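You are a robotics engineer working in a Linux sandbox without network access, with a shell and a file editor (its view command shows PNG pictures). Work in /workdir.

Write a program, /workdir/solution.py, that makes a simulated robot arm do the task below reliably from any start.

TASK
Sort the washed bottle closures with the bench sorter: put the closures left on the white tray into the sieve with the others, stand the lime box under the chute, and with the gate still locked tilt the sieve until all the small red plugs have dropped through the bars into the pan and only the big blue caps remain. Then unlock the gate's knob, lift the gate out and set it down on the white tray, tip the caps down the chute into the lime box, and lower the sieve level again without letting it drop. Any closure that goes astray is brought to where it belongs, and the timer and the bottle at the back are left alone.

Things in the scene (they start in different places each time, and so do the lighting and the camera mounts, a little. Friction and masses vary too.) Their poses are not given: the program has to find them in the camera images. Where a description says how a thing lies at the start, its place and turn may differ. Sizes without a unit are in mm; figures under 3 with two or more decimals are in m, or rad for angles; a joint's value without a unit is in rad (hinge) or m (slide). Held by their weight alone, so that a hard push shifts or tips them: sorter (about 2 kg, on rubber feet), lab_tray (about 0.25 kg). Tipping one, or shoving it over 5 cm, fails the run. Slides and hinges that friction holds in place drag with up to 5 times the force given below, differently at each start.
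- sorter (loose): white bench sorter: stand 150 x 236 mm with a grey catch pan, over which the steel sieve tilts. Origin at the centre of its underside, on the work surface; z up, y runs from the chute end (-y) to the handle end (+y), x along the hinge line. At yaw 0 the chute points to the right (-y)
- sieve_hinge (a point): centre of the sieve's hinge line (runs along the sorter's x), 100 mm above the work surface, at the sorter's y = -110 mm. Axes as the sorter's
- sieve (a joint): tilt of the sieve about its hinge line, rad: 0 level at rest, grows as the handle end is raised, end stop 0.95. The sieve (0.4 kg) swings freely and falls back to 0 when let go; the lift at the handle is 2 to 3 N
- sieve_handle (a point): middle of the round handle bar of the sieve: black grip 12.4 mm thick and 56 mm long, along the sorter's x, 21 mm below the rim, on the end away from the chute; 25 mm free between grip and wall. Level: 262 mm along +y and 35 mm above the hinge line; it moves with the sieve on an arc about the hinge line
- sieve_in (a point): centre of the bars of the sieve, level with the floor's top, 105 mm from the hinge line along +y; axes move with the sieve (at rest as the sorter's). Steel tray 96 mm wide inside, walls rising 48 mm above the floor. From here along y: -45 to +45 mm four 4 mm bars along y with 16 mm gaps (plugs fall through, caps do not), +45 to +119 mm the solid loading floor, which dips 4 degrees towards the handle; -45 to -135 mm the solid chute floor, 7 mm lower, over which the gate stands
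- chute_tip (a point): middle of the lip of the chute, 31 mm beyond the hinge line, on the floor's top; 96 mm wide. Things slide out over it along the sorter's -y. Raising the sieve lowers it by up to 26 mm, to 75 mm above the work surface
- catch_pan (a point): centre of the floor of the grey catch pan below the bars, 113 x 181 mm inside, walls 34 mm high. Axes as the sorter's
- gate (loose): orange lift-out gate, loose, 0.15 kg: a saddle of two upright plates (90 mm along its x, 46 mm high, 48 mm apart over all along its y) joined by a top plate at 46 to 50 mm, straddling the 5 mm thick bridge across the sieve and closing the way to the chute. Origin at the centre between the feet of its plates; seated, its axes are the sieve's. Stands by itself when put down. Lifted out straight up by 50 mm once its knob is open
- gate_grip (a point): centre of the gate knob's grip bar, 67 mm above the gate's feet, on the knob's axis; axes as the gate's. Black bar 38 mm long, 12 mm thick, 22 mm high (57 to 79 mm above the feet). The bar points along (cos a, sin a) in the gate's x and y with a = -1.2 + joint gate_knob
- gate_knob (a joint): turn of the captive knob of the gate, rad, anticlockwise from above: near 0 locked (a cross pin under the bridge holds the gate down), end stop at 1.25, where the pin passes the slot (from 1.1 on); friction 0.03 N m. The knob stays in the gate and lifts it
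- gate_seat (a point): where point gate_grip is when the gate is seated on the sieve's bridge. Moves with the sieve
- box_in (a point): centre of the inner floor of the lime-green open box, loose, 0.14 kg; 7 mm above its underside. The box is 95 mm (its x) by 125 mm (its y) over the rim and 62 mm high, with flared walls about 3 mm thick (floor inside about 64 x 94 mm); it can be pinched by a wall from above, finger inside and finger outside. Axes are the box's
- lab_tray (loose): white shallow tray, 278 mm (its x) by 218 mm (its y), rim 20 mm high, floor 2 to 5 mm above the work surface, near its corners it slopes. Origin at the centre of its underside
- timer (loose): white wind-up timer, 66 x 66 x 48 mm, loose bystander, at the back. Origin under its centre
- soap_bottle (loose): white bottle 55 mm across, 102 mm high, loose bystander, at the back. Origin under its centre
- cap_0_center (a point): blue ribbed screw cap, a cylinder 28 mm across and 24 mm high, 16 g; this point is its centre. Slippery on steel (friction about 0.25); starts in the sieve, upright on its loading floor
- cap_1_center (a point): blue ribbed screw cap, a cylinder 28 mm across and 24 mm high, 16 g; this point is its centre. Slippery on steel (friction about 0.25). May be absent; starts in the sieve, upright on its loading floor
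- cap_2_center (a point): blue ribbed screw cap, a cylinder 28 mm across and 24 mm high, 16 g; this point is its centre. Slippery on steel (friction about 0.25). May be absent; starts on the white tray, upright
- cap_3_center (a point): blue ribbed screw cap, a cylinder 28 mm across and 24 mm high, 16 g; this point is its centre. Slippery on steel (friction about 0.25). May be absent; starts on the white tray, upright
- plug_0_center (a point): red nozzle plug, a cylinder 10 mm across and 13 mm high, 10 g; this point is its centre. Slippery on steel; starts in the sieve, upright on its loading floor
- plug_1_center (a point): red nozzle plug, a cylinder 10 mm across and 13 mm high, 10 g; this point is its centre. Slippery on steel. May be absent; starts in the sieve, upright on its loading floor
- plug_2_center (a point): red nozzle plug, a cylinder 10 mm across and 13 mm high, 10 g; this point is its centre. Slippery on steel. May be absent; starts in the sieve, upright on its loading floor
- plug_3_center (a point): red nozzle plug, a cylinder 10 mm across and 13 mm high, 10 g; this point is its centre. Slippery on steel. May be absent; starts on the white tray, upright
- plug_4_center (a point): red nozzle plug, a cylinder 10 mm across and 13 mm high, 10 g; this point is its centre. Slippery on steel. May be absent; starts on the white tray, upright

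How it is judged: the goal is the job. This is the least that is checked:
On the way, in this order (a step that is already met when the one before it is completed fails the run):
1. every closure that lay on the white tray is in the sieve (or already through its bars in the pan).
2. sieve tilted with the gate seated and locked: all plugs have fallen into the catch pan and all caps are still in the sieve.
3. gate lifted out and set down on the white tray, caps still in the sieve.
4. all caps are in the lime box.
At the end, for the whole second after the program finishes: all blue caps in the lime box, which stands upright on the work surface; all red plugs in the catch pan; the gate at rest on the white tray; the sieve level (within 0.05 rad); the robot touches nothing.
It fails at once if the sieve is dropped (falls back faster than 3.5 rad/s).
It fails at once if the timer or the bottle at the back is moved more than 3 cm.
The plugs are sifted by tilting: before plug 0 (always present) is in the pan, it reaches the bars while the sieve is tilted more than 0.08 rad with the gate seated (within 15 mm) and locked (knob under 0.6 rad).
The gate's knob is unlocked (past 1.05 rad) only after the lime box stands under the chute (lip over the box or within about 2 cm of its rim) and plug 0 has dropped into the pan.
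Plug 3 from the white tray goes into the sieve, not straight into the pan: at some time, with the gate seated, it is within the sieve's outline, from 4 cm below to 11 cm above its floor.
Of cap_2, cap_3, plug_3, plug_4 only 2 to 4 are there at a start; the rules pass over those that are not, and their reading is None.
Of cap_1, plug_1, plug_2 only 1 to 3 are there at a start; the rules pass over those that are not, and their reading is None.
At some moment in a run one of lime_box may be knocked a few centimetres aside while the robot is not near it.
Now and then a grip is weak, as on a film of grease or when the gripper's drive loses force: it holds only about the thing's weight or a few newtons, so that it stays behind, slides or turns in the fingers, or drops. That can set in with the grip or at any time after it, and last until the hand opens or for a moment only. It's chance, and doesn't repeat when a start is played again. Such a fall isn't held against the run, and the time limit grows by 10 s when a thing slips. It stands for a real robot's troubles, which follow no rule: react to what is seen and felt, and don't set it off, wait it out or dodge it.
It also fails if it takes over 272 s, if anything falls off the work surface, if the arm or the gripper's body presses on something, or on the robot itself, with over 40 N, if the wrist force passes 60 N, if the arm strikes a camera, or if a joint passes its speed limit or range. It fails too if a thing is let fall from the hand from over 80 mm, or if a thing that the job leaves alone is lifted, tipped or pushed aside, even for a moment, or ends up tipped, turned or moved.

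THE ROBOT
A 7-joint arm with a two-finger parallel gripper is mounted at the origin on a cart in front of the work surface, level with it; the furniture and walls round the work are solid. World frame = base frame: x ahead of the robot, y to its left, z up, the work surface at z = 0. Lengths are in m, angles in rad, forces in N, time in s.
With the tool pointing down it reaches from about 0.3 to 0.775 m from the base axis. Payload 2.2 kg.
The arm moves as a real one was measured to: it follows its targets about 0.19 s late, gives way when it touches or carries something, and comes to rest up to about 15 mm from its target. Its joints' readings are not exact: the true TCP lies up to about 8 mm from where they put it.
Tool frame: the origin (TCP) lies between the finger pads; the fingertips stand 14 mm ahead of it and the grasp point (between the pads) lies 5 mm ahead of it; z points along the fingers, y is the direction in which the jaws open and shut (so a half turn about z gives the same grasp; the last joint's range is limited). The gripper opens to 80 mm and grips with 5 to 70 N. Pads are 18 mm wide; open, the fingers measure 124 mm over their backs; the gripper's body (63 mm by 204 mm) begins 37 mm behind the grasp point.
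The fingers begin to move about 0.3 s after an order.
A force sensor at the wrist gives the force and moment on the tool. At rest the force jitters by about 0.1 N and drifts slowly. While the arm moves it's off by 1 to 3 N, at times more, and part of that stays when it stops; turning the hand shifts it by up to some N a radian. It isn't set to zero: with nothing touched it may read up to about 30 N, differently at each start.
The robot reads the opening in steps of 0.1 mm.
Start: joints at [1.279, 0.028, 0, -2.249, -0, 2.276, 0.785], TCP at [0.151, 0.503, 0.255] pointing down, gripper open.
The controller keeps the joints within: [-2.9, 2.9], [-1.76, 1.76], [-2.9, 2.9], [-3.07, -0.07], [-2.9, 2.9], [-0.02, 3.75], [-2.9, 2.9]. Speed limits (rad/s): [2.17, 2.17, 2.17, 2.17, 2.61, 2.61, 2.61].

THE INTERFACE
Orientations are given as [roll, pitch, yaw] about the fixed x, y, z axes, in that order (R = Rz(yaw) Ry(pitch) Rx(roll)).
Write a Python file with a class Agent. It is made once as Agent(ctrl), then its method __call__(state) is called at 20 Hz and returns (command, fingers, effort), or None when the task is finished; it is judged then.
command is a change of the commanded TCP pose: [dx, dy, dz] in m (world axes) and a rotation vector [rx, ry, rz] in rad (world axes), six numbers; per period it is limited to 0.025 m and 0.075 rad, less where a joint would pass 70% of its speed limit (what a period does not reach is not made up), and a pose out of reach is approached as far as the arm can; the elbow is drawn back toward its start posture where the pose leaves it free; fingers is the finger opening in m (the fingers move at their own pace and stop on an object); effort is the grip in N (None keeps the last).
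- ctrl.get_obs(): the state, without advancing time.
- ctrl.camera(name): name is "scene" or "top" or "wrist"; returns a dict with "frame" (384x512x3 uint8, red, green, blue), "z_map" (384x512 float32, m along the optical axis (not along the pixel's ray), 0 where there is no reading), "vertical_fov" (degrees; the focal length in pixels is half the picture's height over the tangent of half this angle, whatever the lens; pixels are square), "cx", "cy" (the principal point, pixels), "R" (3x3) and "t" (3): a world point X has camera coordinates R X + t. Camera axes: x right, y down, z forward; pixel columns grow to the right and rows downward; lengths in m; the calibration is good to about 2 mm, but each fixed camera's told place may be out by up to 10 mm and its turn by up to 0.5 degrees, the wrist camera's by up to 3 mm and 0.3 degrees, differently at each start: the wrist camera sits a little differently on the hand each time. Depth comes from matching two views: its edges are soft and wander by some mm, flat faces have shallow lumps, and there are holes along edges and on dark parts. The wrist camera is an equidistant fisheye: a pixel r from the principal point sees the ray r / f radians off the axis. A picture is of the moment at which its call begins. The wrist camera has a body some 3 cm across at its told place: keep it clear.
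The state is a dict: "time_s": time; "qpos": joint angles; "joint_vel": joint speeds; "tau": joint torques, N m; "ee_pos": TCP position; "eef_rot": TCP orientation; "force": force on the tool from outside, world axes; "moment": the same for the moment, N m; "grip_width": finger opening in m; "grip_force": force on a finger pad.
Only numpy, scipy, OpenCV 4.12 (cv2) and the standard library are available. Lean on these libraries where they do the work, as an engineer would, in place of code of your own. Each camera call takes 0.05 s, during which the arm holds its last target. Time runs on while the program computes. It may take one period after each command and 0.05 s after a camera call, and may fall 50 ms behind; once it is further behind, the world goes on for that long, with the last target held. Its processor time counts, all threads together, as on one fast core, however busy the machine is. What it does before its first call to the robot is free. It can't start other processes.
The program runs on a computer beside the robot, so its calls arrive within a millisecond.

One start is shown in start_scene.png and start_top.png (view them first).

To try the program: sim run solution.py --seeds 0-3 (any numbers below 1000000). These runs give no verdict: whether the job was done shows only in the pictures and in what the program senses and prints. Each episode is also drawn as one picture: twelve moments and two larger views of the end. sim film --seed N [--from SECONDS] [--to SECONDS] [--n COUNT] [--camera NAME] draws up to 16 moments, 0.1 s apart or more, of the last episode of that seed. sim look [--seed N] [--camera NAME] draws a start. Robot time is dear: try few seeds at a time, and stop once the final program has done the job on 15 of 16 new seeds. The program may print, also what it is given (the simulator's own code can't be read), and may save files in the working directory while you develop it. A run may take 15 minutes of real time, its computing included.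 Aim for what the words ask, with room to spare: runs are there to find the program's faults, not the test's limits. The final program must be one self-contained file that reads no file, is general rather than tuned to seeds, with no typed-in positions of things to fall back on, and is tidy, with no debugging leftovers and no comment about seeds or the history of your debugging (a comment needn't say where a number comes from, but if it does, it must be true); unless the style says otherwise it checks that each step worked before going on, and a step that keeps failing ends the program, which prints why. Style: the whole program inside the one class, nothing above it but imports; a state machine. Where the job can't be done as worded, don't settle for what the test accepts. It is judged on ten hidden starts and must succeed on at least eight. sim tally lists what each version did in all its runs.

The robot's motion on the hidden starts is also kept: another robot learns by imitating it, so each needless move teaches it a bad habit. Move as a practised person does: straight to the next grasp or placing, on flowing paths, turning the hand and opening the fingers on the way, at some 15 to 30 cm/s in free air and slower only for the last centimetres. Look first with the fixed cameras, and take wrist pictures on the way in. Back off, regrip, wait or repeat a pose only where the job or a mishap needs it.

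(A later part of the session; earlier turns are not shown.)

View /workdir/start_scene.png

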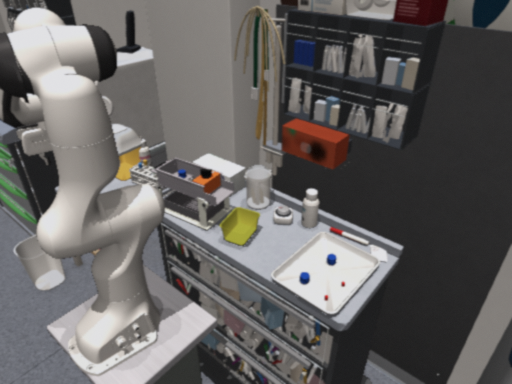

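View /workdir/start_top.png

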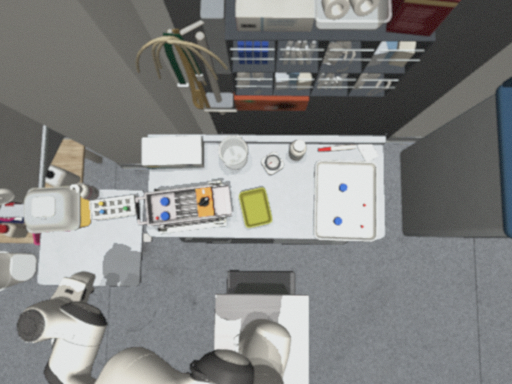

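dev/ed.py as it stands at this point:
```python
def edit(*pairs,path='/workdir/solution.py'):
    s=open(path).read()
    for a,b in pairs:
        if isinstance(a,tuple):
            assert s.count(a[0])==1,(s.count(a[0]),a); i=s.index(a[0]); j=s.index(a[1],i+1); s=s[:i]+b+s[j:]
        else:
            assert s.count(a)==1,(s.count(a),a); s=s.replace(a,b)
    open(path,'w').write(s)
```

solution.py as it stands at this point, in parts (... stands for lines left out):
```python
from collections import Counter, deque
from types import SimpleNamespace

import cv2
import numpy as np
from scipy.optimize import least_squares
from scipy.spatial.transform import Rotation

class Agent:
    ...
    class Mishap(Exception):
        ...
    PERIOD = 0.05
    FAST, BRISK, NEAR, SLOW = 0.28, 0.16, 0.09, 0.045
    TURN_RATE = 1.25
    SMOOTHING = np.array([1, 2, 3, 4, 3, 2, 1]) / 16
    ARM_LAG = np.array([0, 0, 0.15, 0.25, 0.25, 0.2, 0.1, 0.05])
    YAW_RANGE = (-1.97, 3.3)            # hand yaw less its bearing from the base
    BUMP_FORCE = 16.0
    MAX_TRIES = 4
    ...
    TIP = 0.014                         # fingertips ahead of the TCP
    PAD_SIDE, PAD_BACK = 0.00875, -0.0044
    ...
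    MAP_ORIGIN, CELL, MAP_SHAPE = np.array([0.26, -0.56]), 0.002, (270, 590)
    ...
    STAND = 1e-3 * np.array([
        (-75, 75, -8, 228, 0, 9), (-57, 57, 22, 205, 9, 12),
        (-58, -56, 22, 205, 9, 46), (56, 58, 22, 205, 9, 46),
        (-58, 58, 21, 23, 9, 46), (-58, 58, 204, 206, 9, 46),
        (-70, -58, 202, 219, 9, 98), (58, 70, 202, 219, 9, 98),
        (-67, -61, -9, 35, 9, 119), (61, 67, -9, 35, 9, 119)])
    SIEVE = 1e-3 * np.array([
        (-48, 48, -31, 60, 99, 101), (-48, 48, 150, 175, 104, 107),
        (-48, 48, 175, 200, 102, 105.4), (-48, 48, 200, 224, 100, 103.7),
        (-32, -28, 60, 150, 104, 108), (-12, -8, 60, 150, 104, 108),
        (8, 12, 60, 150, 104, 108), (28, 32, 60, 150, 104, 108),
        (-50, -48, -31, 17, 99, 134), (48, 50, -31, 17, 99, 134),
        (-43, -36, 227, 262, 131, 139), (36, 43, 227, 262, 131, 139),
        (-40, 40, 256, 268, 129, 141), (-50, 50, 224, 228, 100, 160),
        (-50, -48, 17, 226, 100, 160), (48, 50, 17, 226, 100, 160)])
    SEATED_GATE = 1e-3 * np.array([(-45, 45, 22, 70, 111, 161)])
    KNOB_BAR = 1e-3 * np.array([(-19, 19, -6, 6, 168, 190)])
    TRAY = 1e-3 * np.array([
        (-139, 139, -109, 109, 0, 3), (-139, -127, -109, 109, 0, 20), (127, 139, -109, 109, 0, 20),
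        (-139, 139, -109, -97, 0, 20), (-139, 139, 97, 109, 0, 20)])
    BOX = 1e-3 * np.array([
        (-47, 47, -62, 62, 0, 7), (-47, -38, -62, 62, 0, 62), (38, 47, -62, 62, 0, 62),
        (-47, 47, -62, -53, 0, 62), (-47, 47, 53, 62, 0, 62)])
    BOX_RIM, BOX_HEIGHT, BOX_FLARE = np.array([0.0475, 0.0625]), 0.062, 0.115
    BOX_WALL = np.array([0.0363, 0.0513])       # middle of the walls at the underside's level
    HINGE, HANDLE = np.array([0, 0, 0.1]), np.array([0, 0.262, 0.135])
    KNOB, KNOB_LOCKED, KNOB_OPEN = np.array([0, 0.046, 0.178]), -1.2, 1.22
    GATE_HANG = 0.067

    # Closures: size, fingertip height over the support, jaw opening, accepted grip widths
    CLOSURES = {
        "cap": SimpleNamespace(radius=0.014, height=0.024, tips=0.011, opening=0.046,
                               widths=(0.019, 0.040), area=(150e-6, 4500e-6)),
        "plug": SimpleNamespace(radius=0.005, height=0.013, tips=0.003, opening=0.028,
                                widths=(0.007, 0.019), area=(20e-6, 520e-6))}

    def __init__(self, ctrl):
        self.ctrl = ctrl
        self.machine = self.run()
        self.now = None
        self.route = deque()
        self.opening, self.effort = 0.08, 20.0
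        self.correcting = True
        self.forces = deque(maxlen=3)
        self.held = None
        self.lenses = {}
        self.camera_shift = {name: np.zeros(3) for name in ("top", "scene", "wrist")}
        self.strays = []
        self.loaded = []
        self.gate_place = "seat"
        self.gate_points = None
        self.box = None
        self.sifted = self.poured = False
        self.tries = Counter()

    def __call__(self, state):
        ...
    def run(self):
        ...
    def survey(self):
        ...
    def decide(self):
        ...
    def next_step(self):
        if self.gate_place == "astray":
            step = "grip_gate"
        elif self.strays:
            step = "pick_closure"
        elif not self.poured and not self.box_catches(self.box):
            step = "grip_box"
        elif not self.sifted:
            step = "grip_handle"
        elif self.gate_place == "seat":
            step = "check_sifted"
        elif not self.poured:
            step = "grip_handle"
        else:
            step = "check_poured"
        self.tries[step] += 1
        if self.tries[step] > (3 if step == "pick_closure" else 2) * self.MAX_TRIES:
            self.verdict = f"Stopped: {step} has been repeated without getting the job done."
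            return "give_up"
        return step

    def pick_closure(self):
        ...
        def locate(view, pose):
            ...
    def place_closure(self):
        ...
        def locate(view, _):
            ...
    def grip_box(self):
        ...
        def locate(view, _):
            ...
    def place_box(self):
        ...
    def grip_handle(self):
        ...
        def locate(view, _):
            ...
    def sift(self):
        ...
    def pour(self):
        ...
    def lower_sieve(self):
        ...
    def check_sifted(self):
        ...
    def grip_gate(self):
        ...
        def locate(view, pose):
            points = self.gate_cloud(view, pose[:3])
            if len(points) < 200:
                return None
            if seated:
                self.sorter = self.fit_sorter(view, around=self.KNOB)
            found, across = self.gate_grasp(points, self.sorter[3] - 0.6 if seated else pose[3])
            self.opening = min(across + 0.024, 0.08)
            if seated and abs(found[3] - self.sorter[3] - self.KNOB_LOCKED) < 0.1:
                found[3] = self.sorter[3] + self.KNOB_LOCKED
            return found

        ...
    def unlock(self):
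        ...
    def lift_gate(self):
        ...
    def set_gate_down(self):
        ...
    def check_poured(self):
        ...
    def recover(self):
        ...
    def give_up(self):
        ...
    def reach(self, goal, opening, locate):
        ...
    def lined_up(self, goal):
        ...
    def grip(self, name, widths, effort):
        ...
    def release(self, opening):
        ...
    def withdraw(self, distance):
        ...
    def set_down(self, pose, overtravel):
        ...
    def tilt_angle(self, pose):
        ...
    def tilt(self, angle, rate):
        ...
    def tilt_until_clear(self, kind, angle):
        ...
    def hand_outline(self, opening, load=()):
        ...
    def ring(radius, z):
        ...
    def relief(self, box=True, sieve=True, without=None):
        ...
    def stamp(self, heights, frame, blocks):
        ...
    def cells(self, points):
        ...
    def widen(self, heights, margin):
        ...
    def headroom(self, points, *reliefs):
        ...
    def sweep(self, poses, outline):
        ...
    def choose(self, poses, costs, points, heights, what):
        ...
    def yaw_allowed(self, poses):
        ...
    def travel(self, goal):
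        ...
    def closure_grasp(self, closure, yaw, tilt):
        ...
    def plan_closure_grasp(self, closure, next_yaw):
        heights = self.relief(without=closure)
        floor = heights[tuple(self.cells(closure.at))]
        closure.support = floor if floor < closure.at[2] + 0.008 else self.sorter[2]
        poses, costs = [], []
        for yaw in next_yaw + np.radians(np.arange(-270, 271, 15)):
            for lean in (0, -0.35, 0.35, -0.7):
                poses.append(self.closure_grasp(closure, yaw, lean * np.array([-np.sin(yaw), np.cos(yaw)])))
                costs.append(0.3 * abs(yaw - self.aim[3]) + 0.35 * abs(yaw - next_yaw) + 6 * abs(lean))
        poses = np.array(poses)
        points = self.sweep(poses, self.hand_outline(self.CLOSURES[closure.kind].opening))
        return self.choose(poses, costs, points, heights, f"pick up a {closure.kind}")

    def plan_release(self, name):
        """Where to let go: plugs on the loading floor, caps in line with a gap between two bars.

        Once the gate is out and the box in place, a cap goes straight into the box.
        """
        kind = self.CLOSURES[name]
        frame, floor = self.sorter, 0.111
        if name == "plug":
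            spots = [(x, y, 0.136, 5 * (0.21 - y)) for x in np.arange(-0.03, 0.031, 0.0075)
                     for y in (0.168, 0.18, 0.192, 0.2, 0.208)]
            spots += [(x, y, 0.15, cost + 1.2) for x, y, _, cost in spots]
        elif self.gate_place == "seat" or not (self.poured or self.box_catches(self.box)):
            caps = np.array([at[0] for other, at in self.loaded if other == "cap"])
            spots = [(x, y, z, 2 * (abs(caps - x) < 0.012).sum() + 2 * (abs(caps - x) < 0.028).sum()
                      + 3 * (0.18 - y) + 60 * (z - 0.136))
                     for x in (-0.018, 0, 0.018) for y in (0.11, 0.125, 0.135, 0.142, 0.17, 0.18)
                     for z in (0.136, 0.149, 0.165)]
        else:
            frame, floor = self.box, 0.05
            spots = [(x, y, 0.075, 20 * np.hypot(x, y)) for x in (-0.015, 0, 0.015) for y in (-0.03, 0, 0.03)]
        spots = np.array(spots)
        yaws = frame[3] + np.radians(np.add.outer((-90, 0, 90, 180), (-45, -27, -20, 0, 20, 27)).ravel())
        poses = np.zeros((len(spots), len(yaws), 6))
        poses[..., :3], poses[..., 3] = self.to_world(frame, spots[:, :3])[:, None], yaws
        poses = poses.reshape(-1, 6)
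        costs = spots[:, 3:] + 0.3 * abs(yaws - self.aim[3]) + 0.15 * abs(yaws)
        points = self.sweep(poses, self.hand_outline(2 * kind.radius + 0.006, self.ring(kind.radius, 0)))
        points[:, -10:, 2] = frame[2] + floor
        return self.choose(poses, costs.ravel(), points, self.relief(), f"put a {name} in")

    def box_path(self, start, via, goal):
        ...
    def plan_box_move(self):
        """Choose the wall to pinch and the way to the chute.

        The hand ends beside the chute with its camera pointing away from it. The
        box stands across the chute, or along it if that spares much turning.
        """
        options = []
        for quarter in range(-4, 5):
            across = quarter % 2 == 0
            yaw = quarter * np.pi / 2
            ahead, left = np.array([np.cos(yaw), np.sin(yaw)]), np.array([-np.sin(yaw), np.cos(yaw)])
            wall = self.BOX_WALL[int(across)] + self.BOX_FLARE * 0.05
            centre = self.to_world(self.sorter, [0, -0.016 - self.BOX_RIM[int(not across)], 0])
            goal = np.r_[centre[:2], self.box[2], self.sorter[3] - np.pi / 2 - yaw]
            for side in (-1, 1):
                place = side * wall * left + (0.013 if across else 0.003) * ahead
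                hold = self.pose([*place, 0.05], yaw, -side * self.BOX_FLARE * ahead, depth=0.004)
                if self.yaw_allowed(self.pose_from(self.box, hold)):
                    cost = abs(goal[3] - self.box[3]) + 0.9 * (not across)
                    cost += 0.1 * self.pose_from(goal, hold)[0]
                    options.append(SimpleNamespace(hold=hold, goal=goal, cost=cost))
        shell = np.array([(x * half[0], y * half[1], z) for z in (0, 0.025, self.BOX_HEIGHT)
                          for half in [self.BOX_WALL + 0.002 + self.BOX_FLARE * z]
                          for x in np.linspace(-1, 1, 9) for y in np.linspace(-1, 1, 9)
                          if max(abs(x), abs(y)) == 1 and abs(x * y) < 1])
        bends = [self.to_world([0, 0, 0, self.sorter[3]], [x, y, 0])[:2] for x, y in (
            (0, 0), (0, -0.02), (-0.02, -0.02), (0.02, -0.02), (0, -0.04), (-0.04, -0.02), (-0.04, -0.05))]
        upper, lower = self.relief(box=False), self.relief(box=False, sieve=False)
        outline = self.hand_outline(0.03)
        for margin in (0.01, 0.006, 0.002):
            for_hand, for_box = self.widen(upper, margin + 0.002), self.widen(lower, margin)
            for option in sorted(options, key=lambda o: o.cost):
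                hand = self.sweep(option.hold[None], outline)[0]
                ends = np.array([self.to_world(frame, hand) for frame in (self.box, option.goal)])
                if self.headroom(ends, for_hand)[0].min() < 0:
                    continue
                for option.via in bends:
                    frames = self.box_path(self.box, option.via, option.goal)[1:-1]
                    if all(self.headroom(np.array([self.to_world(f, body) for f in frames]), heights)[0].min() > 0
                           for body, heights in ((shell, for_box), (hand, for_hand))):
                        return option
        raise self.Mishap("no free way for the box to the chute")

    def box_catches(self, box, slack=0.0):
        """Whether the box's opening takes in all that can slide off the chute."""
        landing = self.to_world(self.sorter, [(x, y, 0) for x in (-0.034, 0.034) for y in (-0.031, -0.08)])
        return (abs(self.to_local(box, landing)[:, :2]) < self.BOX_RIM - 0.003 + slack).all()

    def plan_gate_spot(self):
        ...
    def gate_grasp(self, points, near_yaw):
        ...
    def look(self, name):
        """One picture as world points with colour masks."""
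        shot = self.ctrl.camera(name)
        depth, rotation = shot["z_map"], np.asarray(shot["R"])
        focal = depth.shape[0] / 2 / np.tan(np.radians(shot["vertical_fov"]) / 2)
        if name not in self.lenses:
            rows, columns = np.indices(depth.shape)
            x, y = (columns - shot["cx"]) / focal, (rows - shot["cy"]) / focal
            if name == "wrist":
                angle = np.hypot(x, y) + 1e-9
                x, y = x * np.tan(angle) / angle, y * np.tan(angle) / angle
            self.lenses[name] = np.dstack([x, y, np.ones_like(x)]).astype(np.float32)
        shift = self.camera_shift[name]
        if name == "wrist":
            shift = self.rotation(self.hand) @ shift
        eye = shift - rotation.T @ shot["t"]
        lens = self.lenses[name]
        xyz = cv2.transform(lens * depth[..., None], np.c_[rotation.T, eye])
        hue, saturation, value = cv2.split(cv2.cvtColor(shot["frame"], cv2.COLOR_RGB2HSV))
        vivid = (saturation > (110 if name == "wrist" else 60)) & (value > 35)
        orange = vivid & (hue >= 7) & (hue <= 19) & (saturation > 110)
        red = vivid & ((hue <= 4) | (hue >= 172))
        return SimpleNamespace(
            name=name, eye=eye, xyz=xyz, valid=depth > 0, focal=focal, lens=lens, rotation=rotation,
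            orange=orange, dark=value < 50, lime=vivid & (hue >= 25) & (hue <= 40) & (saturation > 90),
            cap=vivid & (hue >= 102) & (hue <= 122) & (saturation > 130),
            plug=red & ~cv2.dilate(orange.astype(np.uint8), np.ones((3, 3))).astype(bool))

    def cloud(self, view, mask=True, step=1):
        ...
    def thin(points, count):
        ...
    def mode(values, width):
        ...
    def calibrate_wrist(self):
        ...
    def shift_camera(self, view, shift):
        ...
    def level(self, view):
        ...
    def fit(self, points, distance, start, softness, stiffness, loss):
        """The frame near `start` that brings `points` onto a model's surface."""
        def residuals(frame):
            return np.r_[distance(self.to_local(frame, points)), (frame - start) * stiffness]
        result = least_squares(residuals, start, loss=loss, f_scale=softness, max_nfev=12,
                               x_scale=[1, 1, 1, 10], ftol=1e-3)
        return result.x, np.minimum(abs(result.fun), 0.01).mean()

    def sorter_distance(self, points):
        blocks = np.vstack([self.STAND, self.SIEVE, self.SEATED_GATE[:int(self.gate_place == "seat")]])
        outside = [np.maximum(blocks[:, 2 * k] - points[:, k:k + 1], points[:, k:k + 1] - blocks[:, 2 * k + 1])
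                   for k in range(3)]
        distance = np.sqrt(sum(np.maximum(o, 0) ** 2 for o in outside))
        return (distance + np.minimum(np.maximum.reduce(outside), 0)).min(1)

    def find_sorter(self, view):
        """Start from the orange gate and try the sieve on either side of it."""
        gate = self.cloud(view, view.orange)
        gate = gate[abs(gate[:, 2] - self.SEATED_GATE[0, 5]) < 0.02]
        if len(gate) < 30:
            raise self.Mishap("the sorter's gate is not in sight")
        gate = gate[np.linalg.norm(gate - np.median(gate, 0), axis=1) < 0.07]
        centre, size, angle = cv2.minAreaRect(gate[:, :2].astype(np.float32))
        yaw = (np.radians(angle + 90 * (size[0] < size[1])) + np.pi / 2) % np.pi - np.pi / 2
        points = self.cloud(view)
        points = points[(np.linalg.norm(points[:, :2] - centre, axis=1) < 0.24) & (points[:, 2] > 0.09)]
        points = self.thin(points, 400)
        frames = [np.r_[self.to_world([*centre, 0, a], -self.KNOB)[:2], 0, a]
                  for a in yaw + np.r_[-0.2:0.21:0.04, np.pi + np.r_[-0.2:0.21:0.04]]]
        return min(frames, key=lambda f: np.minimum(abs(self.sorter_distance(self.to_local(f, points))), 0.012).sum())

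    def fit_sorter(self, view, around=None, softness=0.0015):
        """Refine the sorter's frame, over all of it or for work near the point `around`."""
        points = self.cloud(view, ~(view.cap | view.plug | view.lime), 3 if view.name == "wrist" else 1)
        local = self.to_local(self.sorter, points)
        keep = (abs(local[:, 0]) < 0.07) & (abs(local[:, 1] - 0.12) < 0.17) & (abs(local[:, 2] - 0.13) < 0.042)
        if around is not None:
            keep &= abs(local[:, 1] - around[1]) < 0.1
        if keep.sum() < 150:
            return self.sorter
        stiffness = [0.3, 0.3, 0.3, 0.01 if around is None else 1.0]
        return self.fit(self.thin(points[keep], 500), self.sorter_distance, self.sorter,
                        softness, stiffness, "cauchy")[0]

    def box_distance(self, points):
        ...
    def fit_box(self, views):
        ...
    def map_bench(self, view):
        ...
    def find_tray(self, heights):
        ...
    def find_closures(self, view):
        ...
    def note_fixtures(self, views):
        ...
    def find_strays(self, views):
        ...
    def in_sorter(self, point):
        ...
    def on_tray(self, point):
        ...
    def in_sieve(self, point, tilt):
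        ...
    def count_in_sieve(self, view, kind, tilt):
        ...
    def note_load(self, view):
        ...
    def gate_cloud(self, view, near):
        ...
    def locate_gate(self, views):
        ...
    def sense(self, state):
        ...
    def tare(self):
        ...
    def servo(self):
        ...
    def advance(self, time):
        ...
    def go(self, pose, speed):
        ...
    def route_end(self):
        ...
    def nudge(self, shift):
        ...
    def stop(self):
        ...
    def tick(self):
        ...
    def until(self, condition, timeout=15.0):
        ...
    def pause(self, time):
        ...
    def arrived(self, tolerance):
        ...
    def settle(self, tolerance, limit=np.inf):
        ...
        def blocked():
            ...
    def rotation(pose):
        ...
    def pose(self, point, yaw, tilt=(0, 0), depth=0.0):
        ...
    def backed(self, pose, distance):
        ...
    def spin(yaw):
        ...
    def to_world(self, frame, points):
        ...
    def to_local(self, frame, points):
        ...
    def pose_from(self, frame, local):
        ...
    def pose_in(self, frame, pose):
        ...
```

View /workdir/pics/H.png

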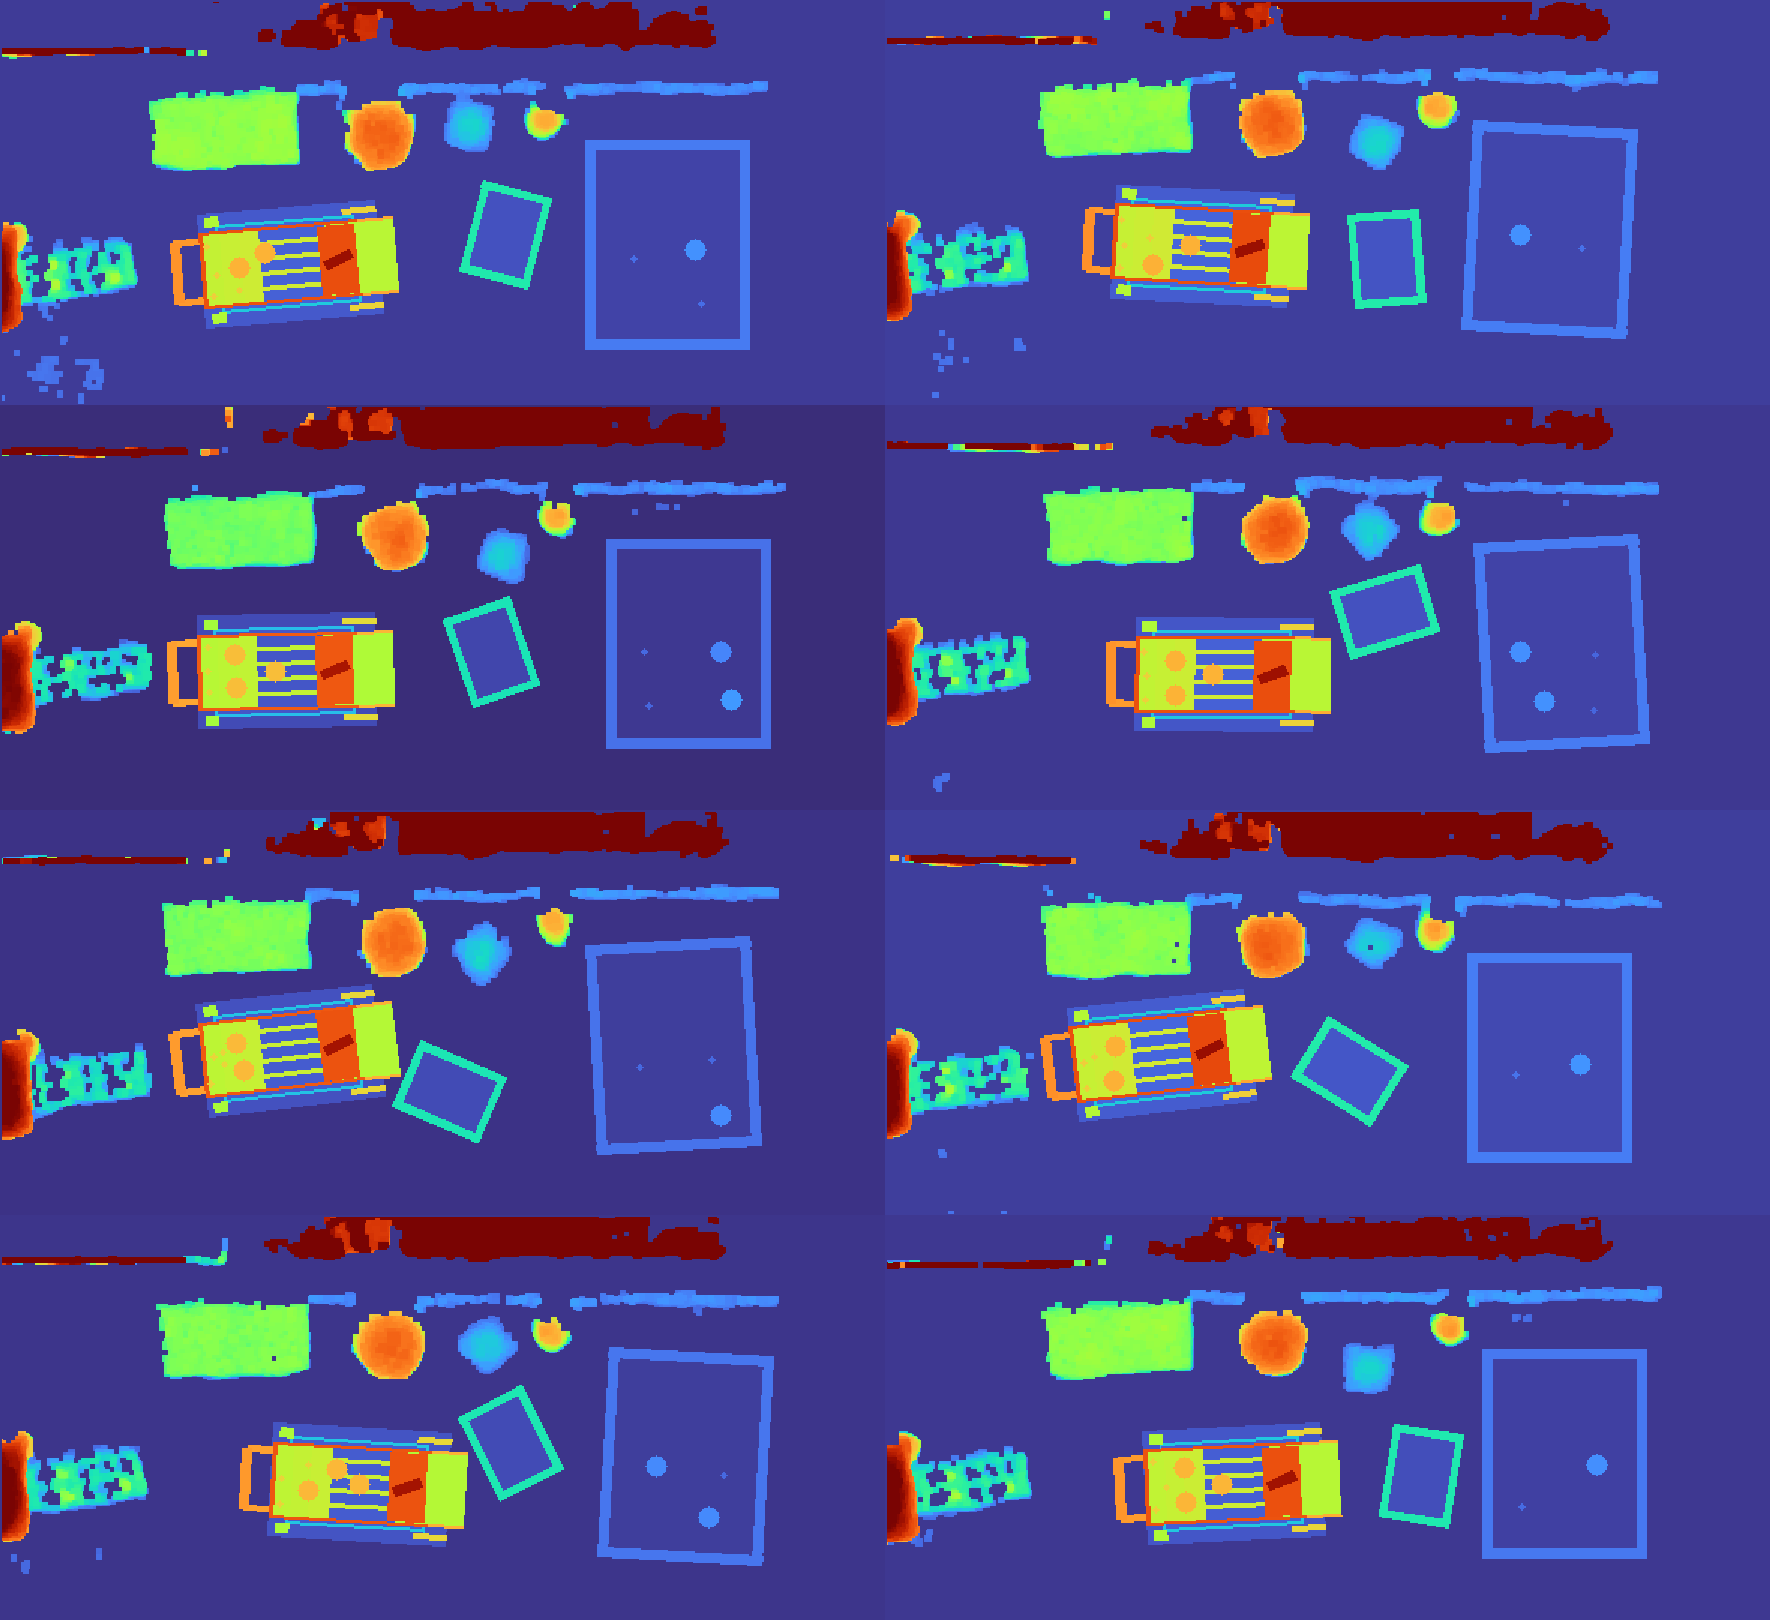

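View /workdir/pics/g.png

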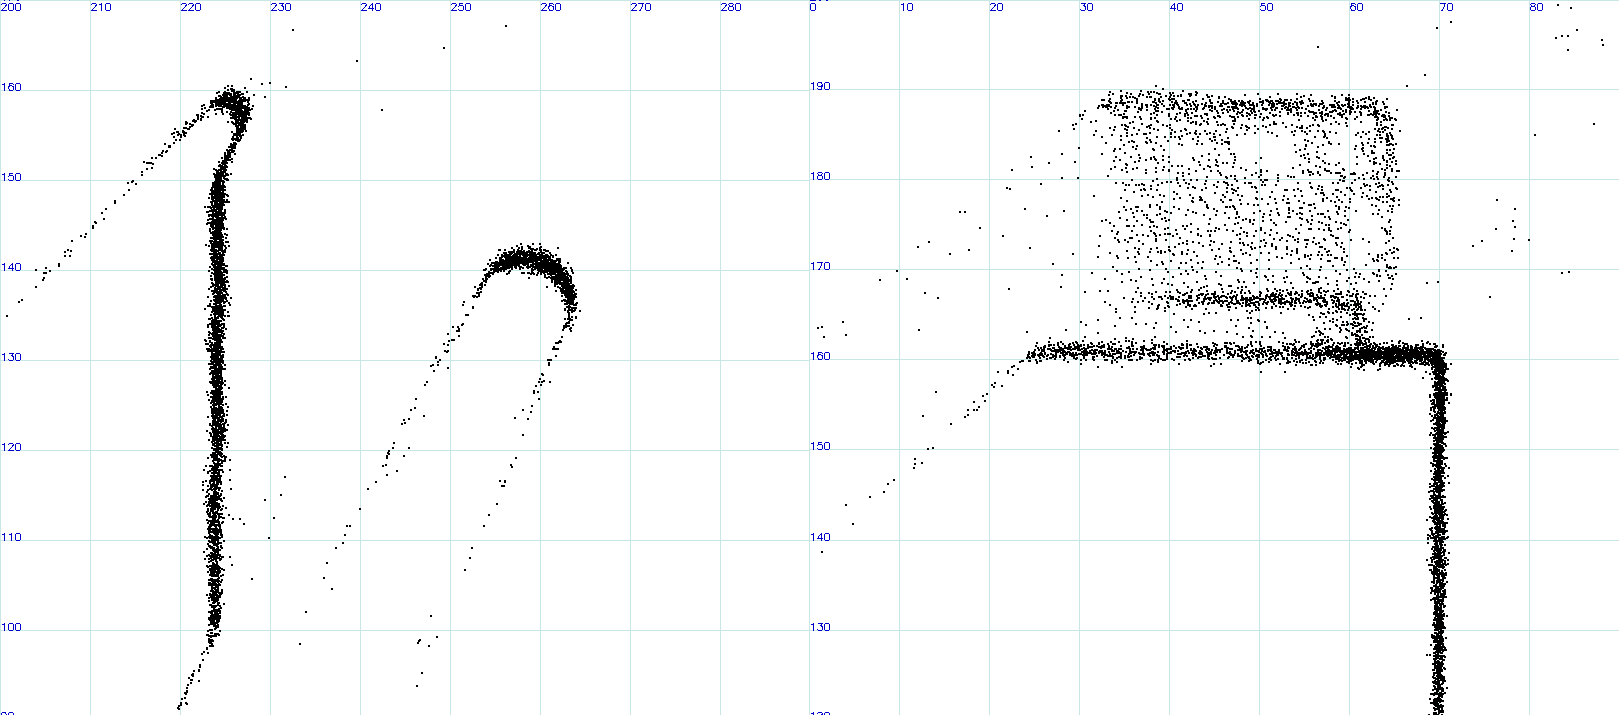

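```bash
cd /workdir/dev; python3 - <<'E'
from ed import edit
edit(
('(-50, 50, 224, 228, 100, 160)','(-50, 50, 225, 228.5, 100, 160)'),
('(-45, 45, 22, 70, 111, 161)','(-45, 45, 22, 70, 110, 161)'),
('0.046, 0.178]','0.046, 0.177]'),
(('    def sorter_distance','        outside = '),'''    def sorter_distance(self, points, eye):
        """Signed distance to the sorter. Thin parts are thickened away from the camera at `eye`,
        so that points are drawn to the face that it can see."""
        blocks = np.vstack([self.STAND, self.SIEVE, self.SEATED_GATE[:int(self.gate_place == "seat")]])
        low, high = blocks[:, 0::2], blocks[:, 1::2]
        extra = np.maximum(0.012 - (high - low), 0)
        extra[:, :2] *= high[:, 2:] - low[:, 2:] > 0.02
        low -= extra * (eye > high)
        high += extra * (eye < low)
'''),
('''        return min(frames, key=lambda f: np.minimum(abs(self.sorter_distance(self.to_local(f, points))), 0.012).sum())
''','''        misfits = [self.sorter_distance(self.to_local(f, points), self.to_local(f, view.eye)) for f in frames]
        return frames[np.minimum(np.abs(misfits), 0.012).sum(1).argmin()]
'''),
('''        return self.fit(self.thin(points[keep], 500), self.sorter_distance, self.sorter,
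                        softness, stiffness, "cauchy")[0]''','''        eye = self.to_local(self.sorter, view.eye)
        return self.fit(self.thin(points[keep], 500), lambda p: self.sorter_distance(p, eye),
                        self.sorter, softness, stiffness, "cauchy")[0]'''),
('''            if seated and abs(found[3] - self.sorter[3] - self.KNOB_LOCKED) < 0.1:
                found[3] = self.sorter[3] + self.KNOB_LOCKED
''',''),
('''2 * (abs(caps - x) < 0.012).sum() + 2 * (abs(caps - x) < 0.028).sum()
                      + 3 * (0.18 - y) + 60 * (z - 0.136))
                     for x in (-0.018, 0, 0.018) for y in (0.11, 0.125, 0.135, 0.142, 0.17, 0.18)''','''3 * (abs(caps - x) < 0.014).sum() + 8 * (x == 0)
                      + 3 * (0.18 - y) + 60 * (z - 0.136))
                     for x in (-0.019, 0, 0.019) for y in (0.11, 0.125, 0.133, 0.14, 0.17, 0.18)'''),
('(0.013 if across else 0.003)','(0.018 if across else 0.003)'),
(('        for margin in (0.01, 0.006, 0.002):','        raise self.Mishap("no free way'),'''        margins = {0.012: 0, 0.008: 0.5, 0.004: 2.5}
        reliefs = {m: (self.widen(upper, m), self.widen(lower, m)) for m in margins}
        for option, margin in sorted(product(options, margins), key=lambda c: c[0].cost + margins[c[1]]):
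            for_hand, for_box = reliefs[margin]
            hand = self.sweep(option.hold[None], outline)[0]
            if not self.passes([self.box, option.goal], hand, for_hand):
                continue
            for option.via in bends:
                frames = self.box_path(self.box, option.via, option.goal)
                if self.passes(frames[2:], shell, for_box) and self.passes(frames, hand, for_hand):
                    return option
'''),
('''    def box_catches''','''    def passes(self, frames, points, heights):
        return self.headroom(np.vstack([self.to_world(f, points) for f in frames]), heights)[0] > 0

    def box_catches'''),
('from types','from itertools import product\nfrom types'),
('''(-139, -127, -109, 109, 0, 20), (127, 139, -109, 109, 0, 20),
        (-139, 139, -109, -97, 0, 20), (-139, 139, 97, 109, 0, 20)])''','''(-139, -132, -109, 109, 0, 20), (132, 139, -109, 109, 0, 20),
        (-139, 139, -109, -102, 0, 20), (-139, 139, 102, 109, 0, 20)])'''),
('opening=0.046','opening=0.043'),
('6 * abs(lean)','10 * abs(lean)'),
)
E
cat >> off.py <<'E'
  c.d=pics['g'];a.sense(c.d['st']);v=a.look('wrist');P=a.to_local(a.tray,a.cloud(v));P=P[abs(P[:,0])<.02]
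  for y in np.r_[-.115:-.085:.003,.085:.116:.003]:
    m=abs(P[:,1]-y)<.0015; print('%.0f:%.0f'%(y*1e3,np.median(P[m,2])*1e3 if m.any() else -1),end=' ')
E
OPENBLAS_NUM_THREADS=1 python3 off.py | grep -v "^{\|fix\|strays" | cut -c1-230
cat > run.py <<'E'
import pickle, os, time, numpy as np
_ns={}
exec(compile(open('/workdir/solution.py').read(),'solution.py','exec'),_ns)
Base=_ns['Agent']
class Tap:
    def __init__(s,c,a): s.c=c;s.a=a
    def get_obs(s): return s.c.get_obs()
    def camera(s,n):
        d=s.c.camera(n); a=s.a
        pickle.dump(('pic',n,a.now,a.st_name,dict(d,z_map=d['z_map']),{k:getattr(a,k,None) for k in('sorter','box','gate_place','camera_shift','hand')}),a.fp); return d
class Agent(Base):
    def __init__(s,ctrl):
        super().__init__(Tap(ctrl,s)); s.st_name=''
        s.id='%d_%d'%(time.time()%100000,os.getpid()); s.f=open(f'/workdir/data/log_{s.id}.pkl','wb'); s.fp=open(f'/workdir/data/pic_{s.id}.pkl','wb')
        print('LOG',s.id); s.seq=[]
        for n in 'survey decide pick_closure place_closure grip_box place_box grip_handle sift pour lower_sieve check_sifted grip_gate unlock lift_gate set_gate_down check_poured recover give_up'.split():
            setattr(s,n,s.wrap(n,getattr(s,n)))
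    def wrap(s,n,f):
        def g():
            s.st_name=n
            if n!='decide': s.seq.append('%s@%.1f'%(n,s.now['time_s']))
            return f()
        return g
    def __call__(s,st):
        t=time.process_time()
        try: r=super().__call__(st)
        except Exception:
            import traceback; print(traceback.format_exc()); r=None
        pickle.dump(dict(st=st,name=s.st_name,hand=s.hand,plan=s.ARM_LAG@s.plans,aim=s.aim.copy(),sent=s.sent,bias=s.bias,F=s.force,open=s.opening,cpu=time.process_time()-t,sorter=getattr(s,'sorter',None),box=s.box),s.f); s.f.flush()
        if r is None: print(' '.join(s.seq)); s.fp.close()
        return r
E
cat >> util.py <<'E'
def loadall(p):
    out=[];f=open(p,'rb')
    while 1:
        try: out.append(pickle.load(f))
        except Exception: return out
def plog(i,t0=0,t1=999):
    L=[l for l in loadall(f'/workdir/data/log_{i}.pkl') if t0<=l['st']['time_s']<=t1]
    t=np.array([l['st']['time_s'] for l in L]);g=lambda k:np.array([l[k] for l in L]);H=g('hand')
    v=np.linalg.norm(np.gradient(H[:,:3],t,axis=0),axis=1)
    plot('p',t,[('pos',H[:,:3]),('rot',H[:,3:]),('speed',v),('err mm',(H-g('plan'))[:,:3]*1e3),('rot err',(H-g('plan'))[:,3:]),('F',g('F')),('w',[(l['st']['grip_width'],l['open'],l['st']['grip_force']/1e3) for l in L]),('cpu',g('cpu'))],W=1800,h=190)
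def sheet(i,t0=0,t1=999,cam='wrist',sc=1,n=16,crop=None):
    L=[l for l in loadall(f'/workdir/data/pic_{i}.pkl') if t0<=l[2]['time_s']<=t1 and l[1] in cam]
    if len(L)>n: L=[L[k] for k in np.linspace(0,len(L)-1,n).astype(int)]
    ims=[]
    for l in L:
        im=l[4]['frame']
        if l[1]=='top': im=im[90:290,125:392]
        if l[1]=='scene': im=im[120:330,120:400]
        im=cv2.resize(im,(int(512*sc),int(384*sc)),interpolation=cv2.INTER_CUBIC);cv2.putText(im,'%.1f %s'%(l[2]['time_s'],l[3]),(3,14),0,.5,(255,0,255));ims.append(im)
    while len(ims)%4: ims.append(ims[0]*0)
    save('w',np.vstack([np.hstack(ims[k:k+4]) for k in range(0,len(ims),4)]))
E
```

```text
0 wrist [0.9021 2.2469 0.0166] sorter [0.4579 0.1241 0.     0.1062] [array([0.4593, 0.1238, 0.0016, 0.1175]), array([0.458 , 0.1178, 0.004 , 0.1012])] 
  box [ 0.4961 -0.0531 -0.0002  1.3079] [ 0.484  -0.0515 -0.0007  1.2829] [ 0.4993 -0.0535  0.0012  1.3201] tray [ 0.473  -0.271   0.0016  0.    ]
    cap [0.019  0.14   0.149  0.3491] [ 0.4665 -0.      0.    ]
    plug [-0.0075  0.208   0.136   1.5708] [ 1.6883 -0.     -0.    ]
    plug [-0.03   0.18   0.136  0.   ] [ 0.1175 -0.      0.    ]
   boxplan namespace(hold=array([-0.018 ,  0.0575,  0.054 , -3.1416, -0.115 , -0.    ]), goal=array([ 0.4667,  0.0607, -0.0002,  1.6883]), cost=np.float64(0.4215862224722411), via=array([0., 0.]))
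1 wrist [ 2.3186 -0.1106 -0.861 ] sorter [ 0.4654  0.087   0.     -0.0591] [array([ 0.4656,  0.0864,  0.0016, -0.0462]), array([0.4589, 0.0953, 0.0026, 0.05  ])] 
  box [ 0.4521 -0.05   -0.0018 -1.4944] [ 0.4552 -0.0504 -0.002  -1.4469] [ 0.4511 -0.0497 -0.0011 -1.5222] tray [ 0.493  -0.267   0.0016 -0.0524]
    cap [0.019  0.17   0.136  0.3491] [ 0.3029 -0.      0.    ]
    plug [-0.      0.192   0.15    1.9199] [ 1.8737 -0.     -0.    ]
   boxplan namespace(hold=array([ 0.018 , -0.0575,  0.054 ,  0.    ,  0.115 ,  0.    ]), goal=array([ 0.4627,  0.023 , -0.0018, -1.617 ]), cost=np.float64(0.16297020847005975), via=array([0., 0.]))
2 wrist [-0.4528 -0.0235  0.6444] sorter [0.4479 0.1262 0.     0.0127] [array([ 0.4488,  0.1257, -0.0022,  0.0305]), array([ 0.4474,  0.1408, -0.0002,  0.0309])] 
  box [ 0.4706 -0.037  -0.0022 -1.2365] [ 0.4685 -0.0371 -0.0027 -1.2073] [ 0.4712 -0.0373 -0.0008 -1.2426] tray [ 0.481  -0.299  -0.0022  0.    ]
    cap [0.019  0.14   0.149  0.3491] [ 0.3796 -0.      0.    ]
    cap [-0.019  0.133  0.165  0.   ] [ 0.8159 -0.      0.    ]
    plug [-0.0075  0.2     0.15    1.2217] [ 1.2522 -0.      0.    ]
    plug [0.0075 0.2    0.15   1.5708] [ 1.6013 -0.     -0.    ]
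   boxplan namespace(hold=array([ 0.018 , -0.0575,  0.054 ,  0.    ,  0.115 ,  0.    ]), goal=array([ 0.4507,  0.0622, -0.0022, -1.5403]), cost=np.float64(0.3431721991017413), via=array([0., 0.]))
3 wrist [ 0.9434 -0.8365  0.9059] sorter [ 0.4391  0.0584  0.     -0.013 ] [array([ 0.4397,  0.0566,  0.0009, -0.0026]), array([0.4356, 0.0589, 0.0017, 0.0889])] 
  box [ 0.5242 -0.0482 -0.001   0.2996] [ 0.5244 -0.0475 -0.0013  0.2967] [ 0.5243 -0.0487  0.0051  0.3044] tray [ 0.481  -0.283   0.0009  0.0524]
    cap [0.019  0.14   0.149  0.3491] [ 0.6083 -0.      0.    ]
    cap [-0.019  0.133  0.165  0.   ] [-0.0026  0.      0.    ]
    plug [0.0075 0.2    0.15   1.2217] [ 1.2191 -0.      0.    ]
    plug [-0.0075  0.192   0.15    1.2217] [ 1.2191 -0.      0.    ]
   boxplan namespace(hold=array([-0.0425, -0.003 ,  0.054 , -1.5708,  0.    , -0.115 ]), goal=array([ 0.4395, -0.0219, -0.001 , -0.0026]), cost=np.float64(1.2419265992004542), via=array([0., 0.]))
4 wrist [ 0.0361 -0.8286  1.3511] sorter [0.4912 0.1227 0.     0.1161] [array([ 0.4918,  0.1233, -0.0013,  0.1221]), array([0.4908, 0.1357, 0.0023, 0.1105])] 
  box [ 0.4233  0.0197 -0.0005 -0.4123] [ 0.4222  0.0216 -0.0004 -0.4033] [ 0.4238  0.019  -0.0005 -0.4113] tray [ 0.485  -0.279  -0.0013  0.0524]
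    cap [0.019  0.17   0.136  0.3491] [ 0.4711 -0.      0.    ]
    plug [-0.      0.192   0.15    1.0996] [ 1.2216 -0.      0.    ]
    plug [-0.015   0.2     0.15    1.2217] [ 1.3438 -0.      0.    ]
   boxplan namespace(hold=array([ 0.018 , -0.0575,  0.054 ,  0.    ,  0.115 ,  0.    ]), goal=array([ 0.4995,  0.0603, -0.0005, -1.4487]), cost=np.float64(1.0809183136649894), via=array([ 0.0024, -0.0199]))
5 wrist [-0.4148  0.1341 -2.8691] sorter [0.487  0.1415 0.     0.1394] [array([0.4876, 0.142 , 0.0023, 0.1424]), array([0.4816, 0.1411, 0.0007, 0.1248])] 
  box [ 0.4515 -0.0001  0.0004 -0.566 ] [ 0.4471 -0.002  -0.0003 -0.5593] [ 0.4534 -0.0004  0.0029 -0.5652] tray [ 0.469  -0.267   0.0023  0.    ]
    cap [0.019  0.133  0.136  0.3491] [ 0.4915 -0.      0.    ]
    plug [0.015  0.18   0.136  0.4712] [ 0.6137 -0.      0.    ]
   boxplan namespace(hold=array([ 0.018 , -0.0575,  0.054 ,  0.    ,  0.115 ,  0.    ]), goal=array([ 0.4966,  0.0791,  0.0004, -1.4284]), cost=np.float64(0.9065602062754357), via=array([0., 0.]))
6 wrist [-1.5535 -0.4864 -2.4708] sorter [ 0.4353  0.0295  0.     -0.0388] [array([ 0.4351,  0.03  , -0.0001, -0.0424]), array([ 0.433 ,  0.0343,  0.001 , -0.048 ])] 
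  box [ 0.4956 -0.0616 -0.0018 -1.0974] [ 0.4933 -0.0612 -0.0015 -1.1019] [ 0.4968 -0.0631 -0.0028 -1.0937] tray [ 0.477  -0.295  -0.0001 -0.0524]
    cap [0.019  0.133  0.136  0.3491] [ 0.3066 -0.      0.    ]
    cap [-0.019  0.14   0.165  0.   ] [-0.0424  0.      0.    ]
    plug [0.0225 0.18   0.136  0.    ] [-0.0424  0.      0.    ]
   boxplan namespace(hold=array([ 0.018 , -0.0575,  0.054 ,  0.    ,  0.115 ,  0.    ]), goal=array([ 0.4324, -0.0335, -0.0018, -1.6132]), cost=np.float64(0.5532830785023775), via=array([-0.0008, -0.02  ]))
7 wrist [ 0.1306  1.168  -0.2082] sorter [0.4469 0.0438 0.     0.0416] [array([0.4467, 0.0443, 0.0001, 0.0512]), array([0.4405, 0.0448, 0.0001, 0.1027])] 
  box [ 0.4501 -0.0956 -0.0012  1.4089] [ 0.4509 -0.096  -0.0016  1.4176] [ 0.4498 -0.0954  0.0004  1.4061] tray [ 0.481  -0.287   0.0001  0.    ]
    cap [0.019  0.14   0.149  0.3491] [ 0.4003 -0.      0.    ]
    plug [0.0075 0.208  0.136  1.5708] [ 1.622 -0.    -0.   ]
   boxplan namespace(hold=array([-0.018 ,  0.0575,  0.054 , -3.1416, -0.115 , -0.    ]), goal=array([ 0.45  , -0.0192, -0.0012,  1.622 ]), cost=np.float64(0.2524530769484742), via=array([0., 0.]))
e [ 0.4365  0.0545  0.0031 -0.0058] 13 [('cap', array([-0.026,  0.175,  0.119])), ('cap', array([0.021, 0.174, 0.119])), ('plug', array([0.032, 0.212, 0.111])), ('plug', array([-0.03 ,  0.211,  0.111])), ('plug', array([0.001, 0.2
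e [ 0.4369  0.0547  0.0032 -0.0037] 7 [('cap', array([-0.026,  0.175,  0.119])), ('cap', array([0.021, 0.174, 0.119])), ('plug', array([0.032, 0.212, 0.111])), ('plug', array([-0.03 ,  0.211,  0.11 ])), ('plug', array([0.002, 0.20
a [ 0.4376  0.054   0.0032 -0.0069] 9 [('cap', array([0.02 , 0.175, 0.12 ])), ('cap', array([-0.004,  0.469,  0.086])), ('cap', array([-0.026,  0.176,  0.119])), ('plug', array([0.031, 0.213, 0.111])), ('plug', array([0.001, 0.209
b [ 0.4374  0.055   0.0027 -0.0058] 9 [('cap', array([0.019, 0.175, 0.12 ])), ('cap', array([-0.026,  0.176,  0.119])), ('plug', array([0.034, 0.209, 0.127])), ('plug', array([0.001, 0.209, 0.111])), ('plug', array([-0.031,  0.211
  knob [-0.0015  0.0476  0.1828 -1.1527  0.      0.    ] 0.013884135088389205
c [ 0.4387  0.0542  0.0025 -0.006 ] 10 [('cap', array([0.019, 0.175, 0.119])), ('cap', array([-0.026,  0.176,  0.119])), ('plug', array([0.032, 0.205, 0.123])), ('plug', array([0.   , 0.209, 0.11 ])), ('plug', array([-0.031,  0.21
  knob [-0.0002  0.0462  0.1827 -1.1525  0.      0.    ] 0.011646707426866243
d [ 0.4365  0.0561  0.0036 -0.006 ] 12 [('cap', array([ 0.032, -0.283,  0.016])), ('cap', array([0.017, 0.17 , 0.12 ])), ('cap', array([-0.027,  0.173,  0.119]))]
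f [ 0.4399  0.0522  0.0017 -0.0059] 13 [('plug', array([ 0.02 , -0.388,  0.015]))]
  box [ 0.5242 -0.0482 -0.001   0.2996] [ 0.5212 -0.053   0.0018  0.3209]
e [ 0.4363  0.0546  0.003  -0.0072] 10 [('cap', array([-0.026,  0.175,  0.119])), ('cap', array([0.021, 0.174, 0.119])), ('plug', array([0.032, 0.212, 0.111])), ('plug', array([-0.03 ,  0.211,  0.111])), ('plug', array([0.001, 0.2
-115:19 -112:22 -109:22 -106:15 -103:8 -100:5 -97:5 -94:5 -91:5 -88:5 85:4 88:4 91:5 94:11 97:18 100:21 103:20 106:14 109:8 112:2 115:-1
```

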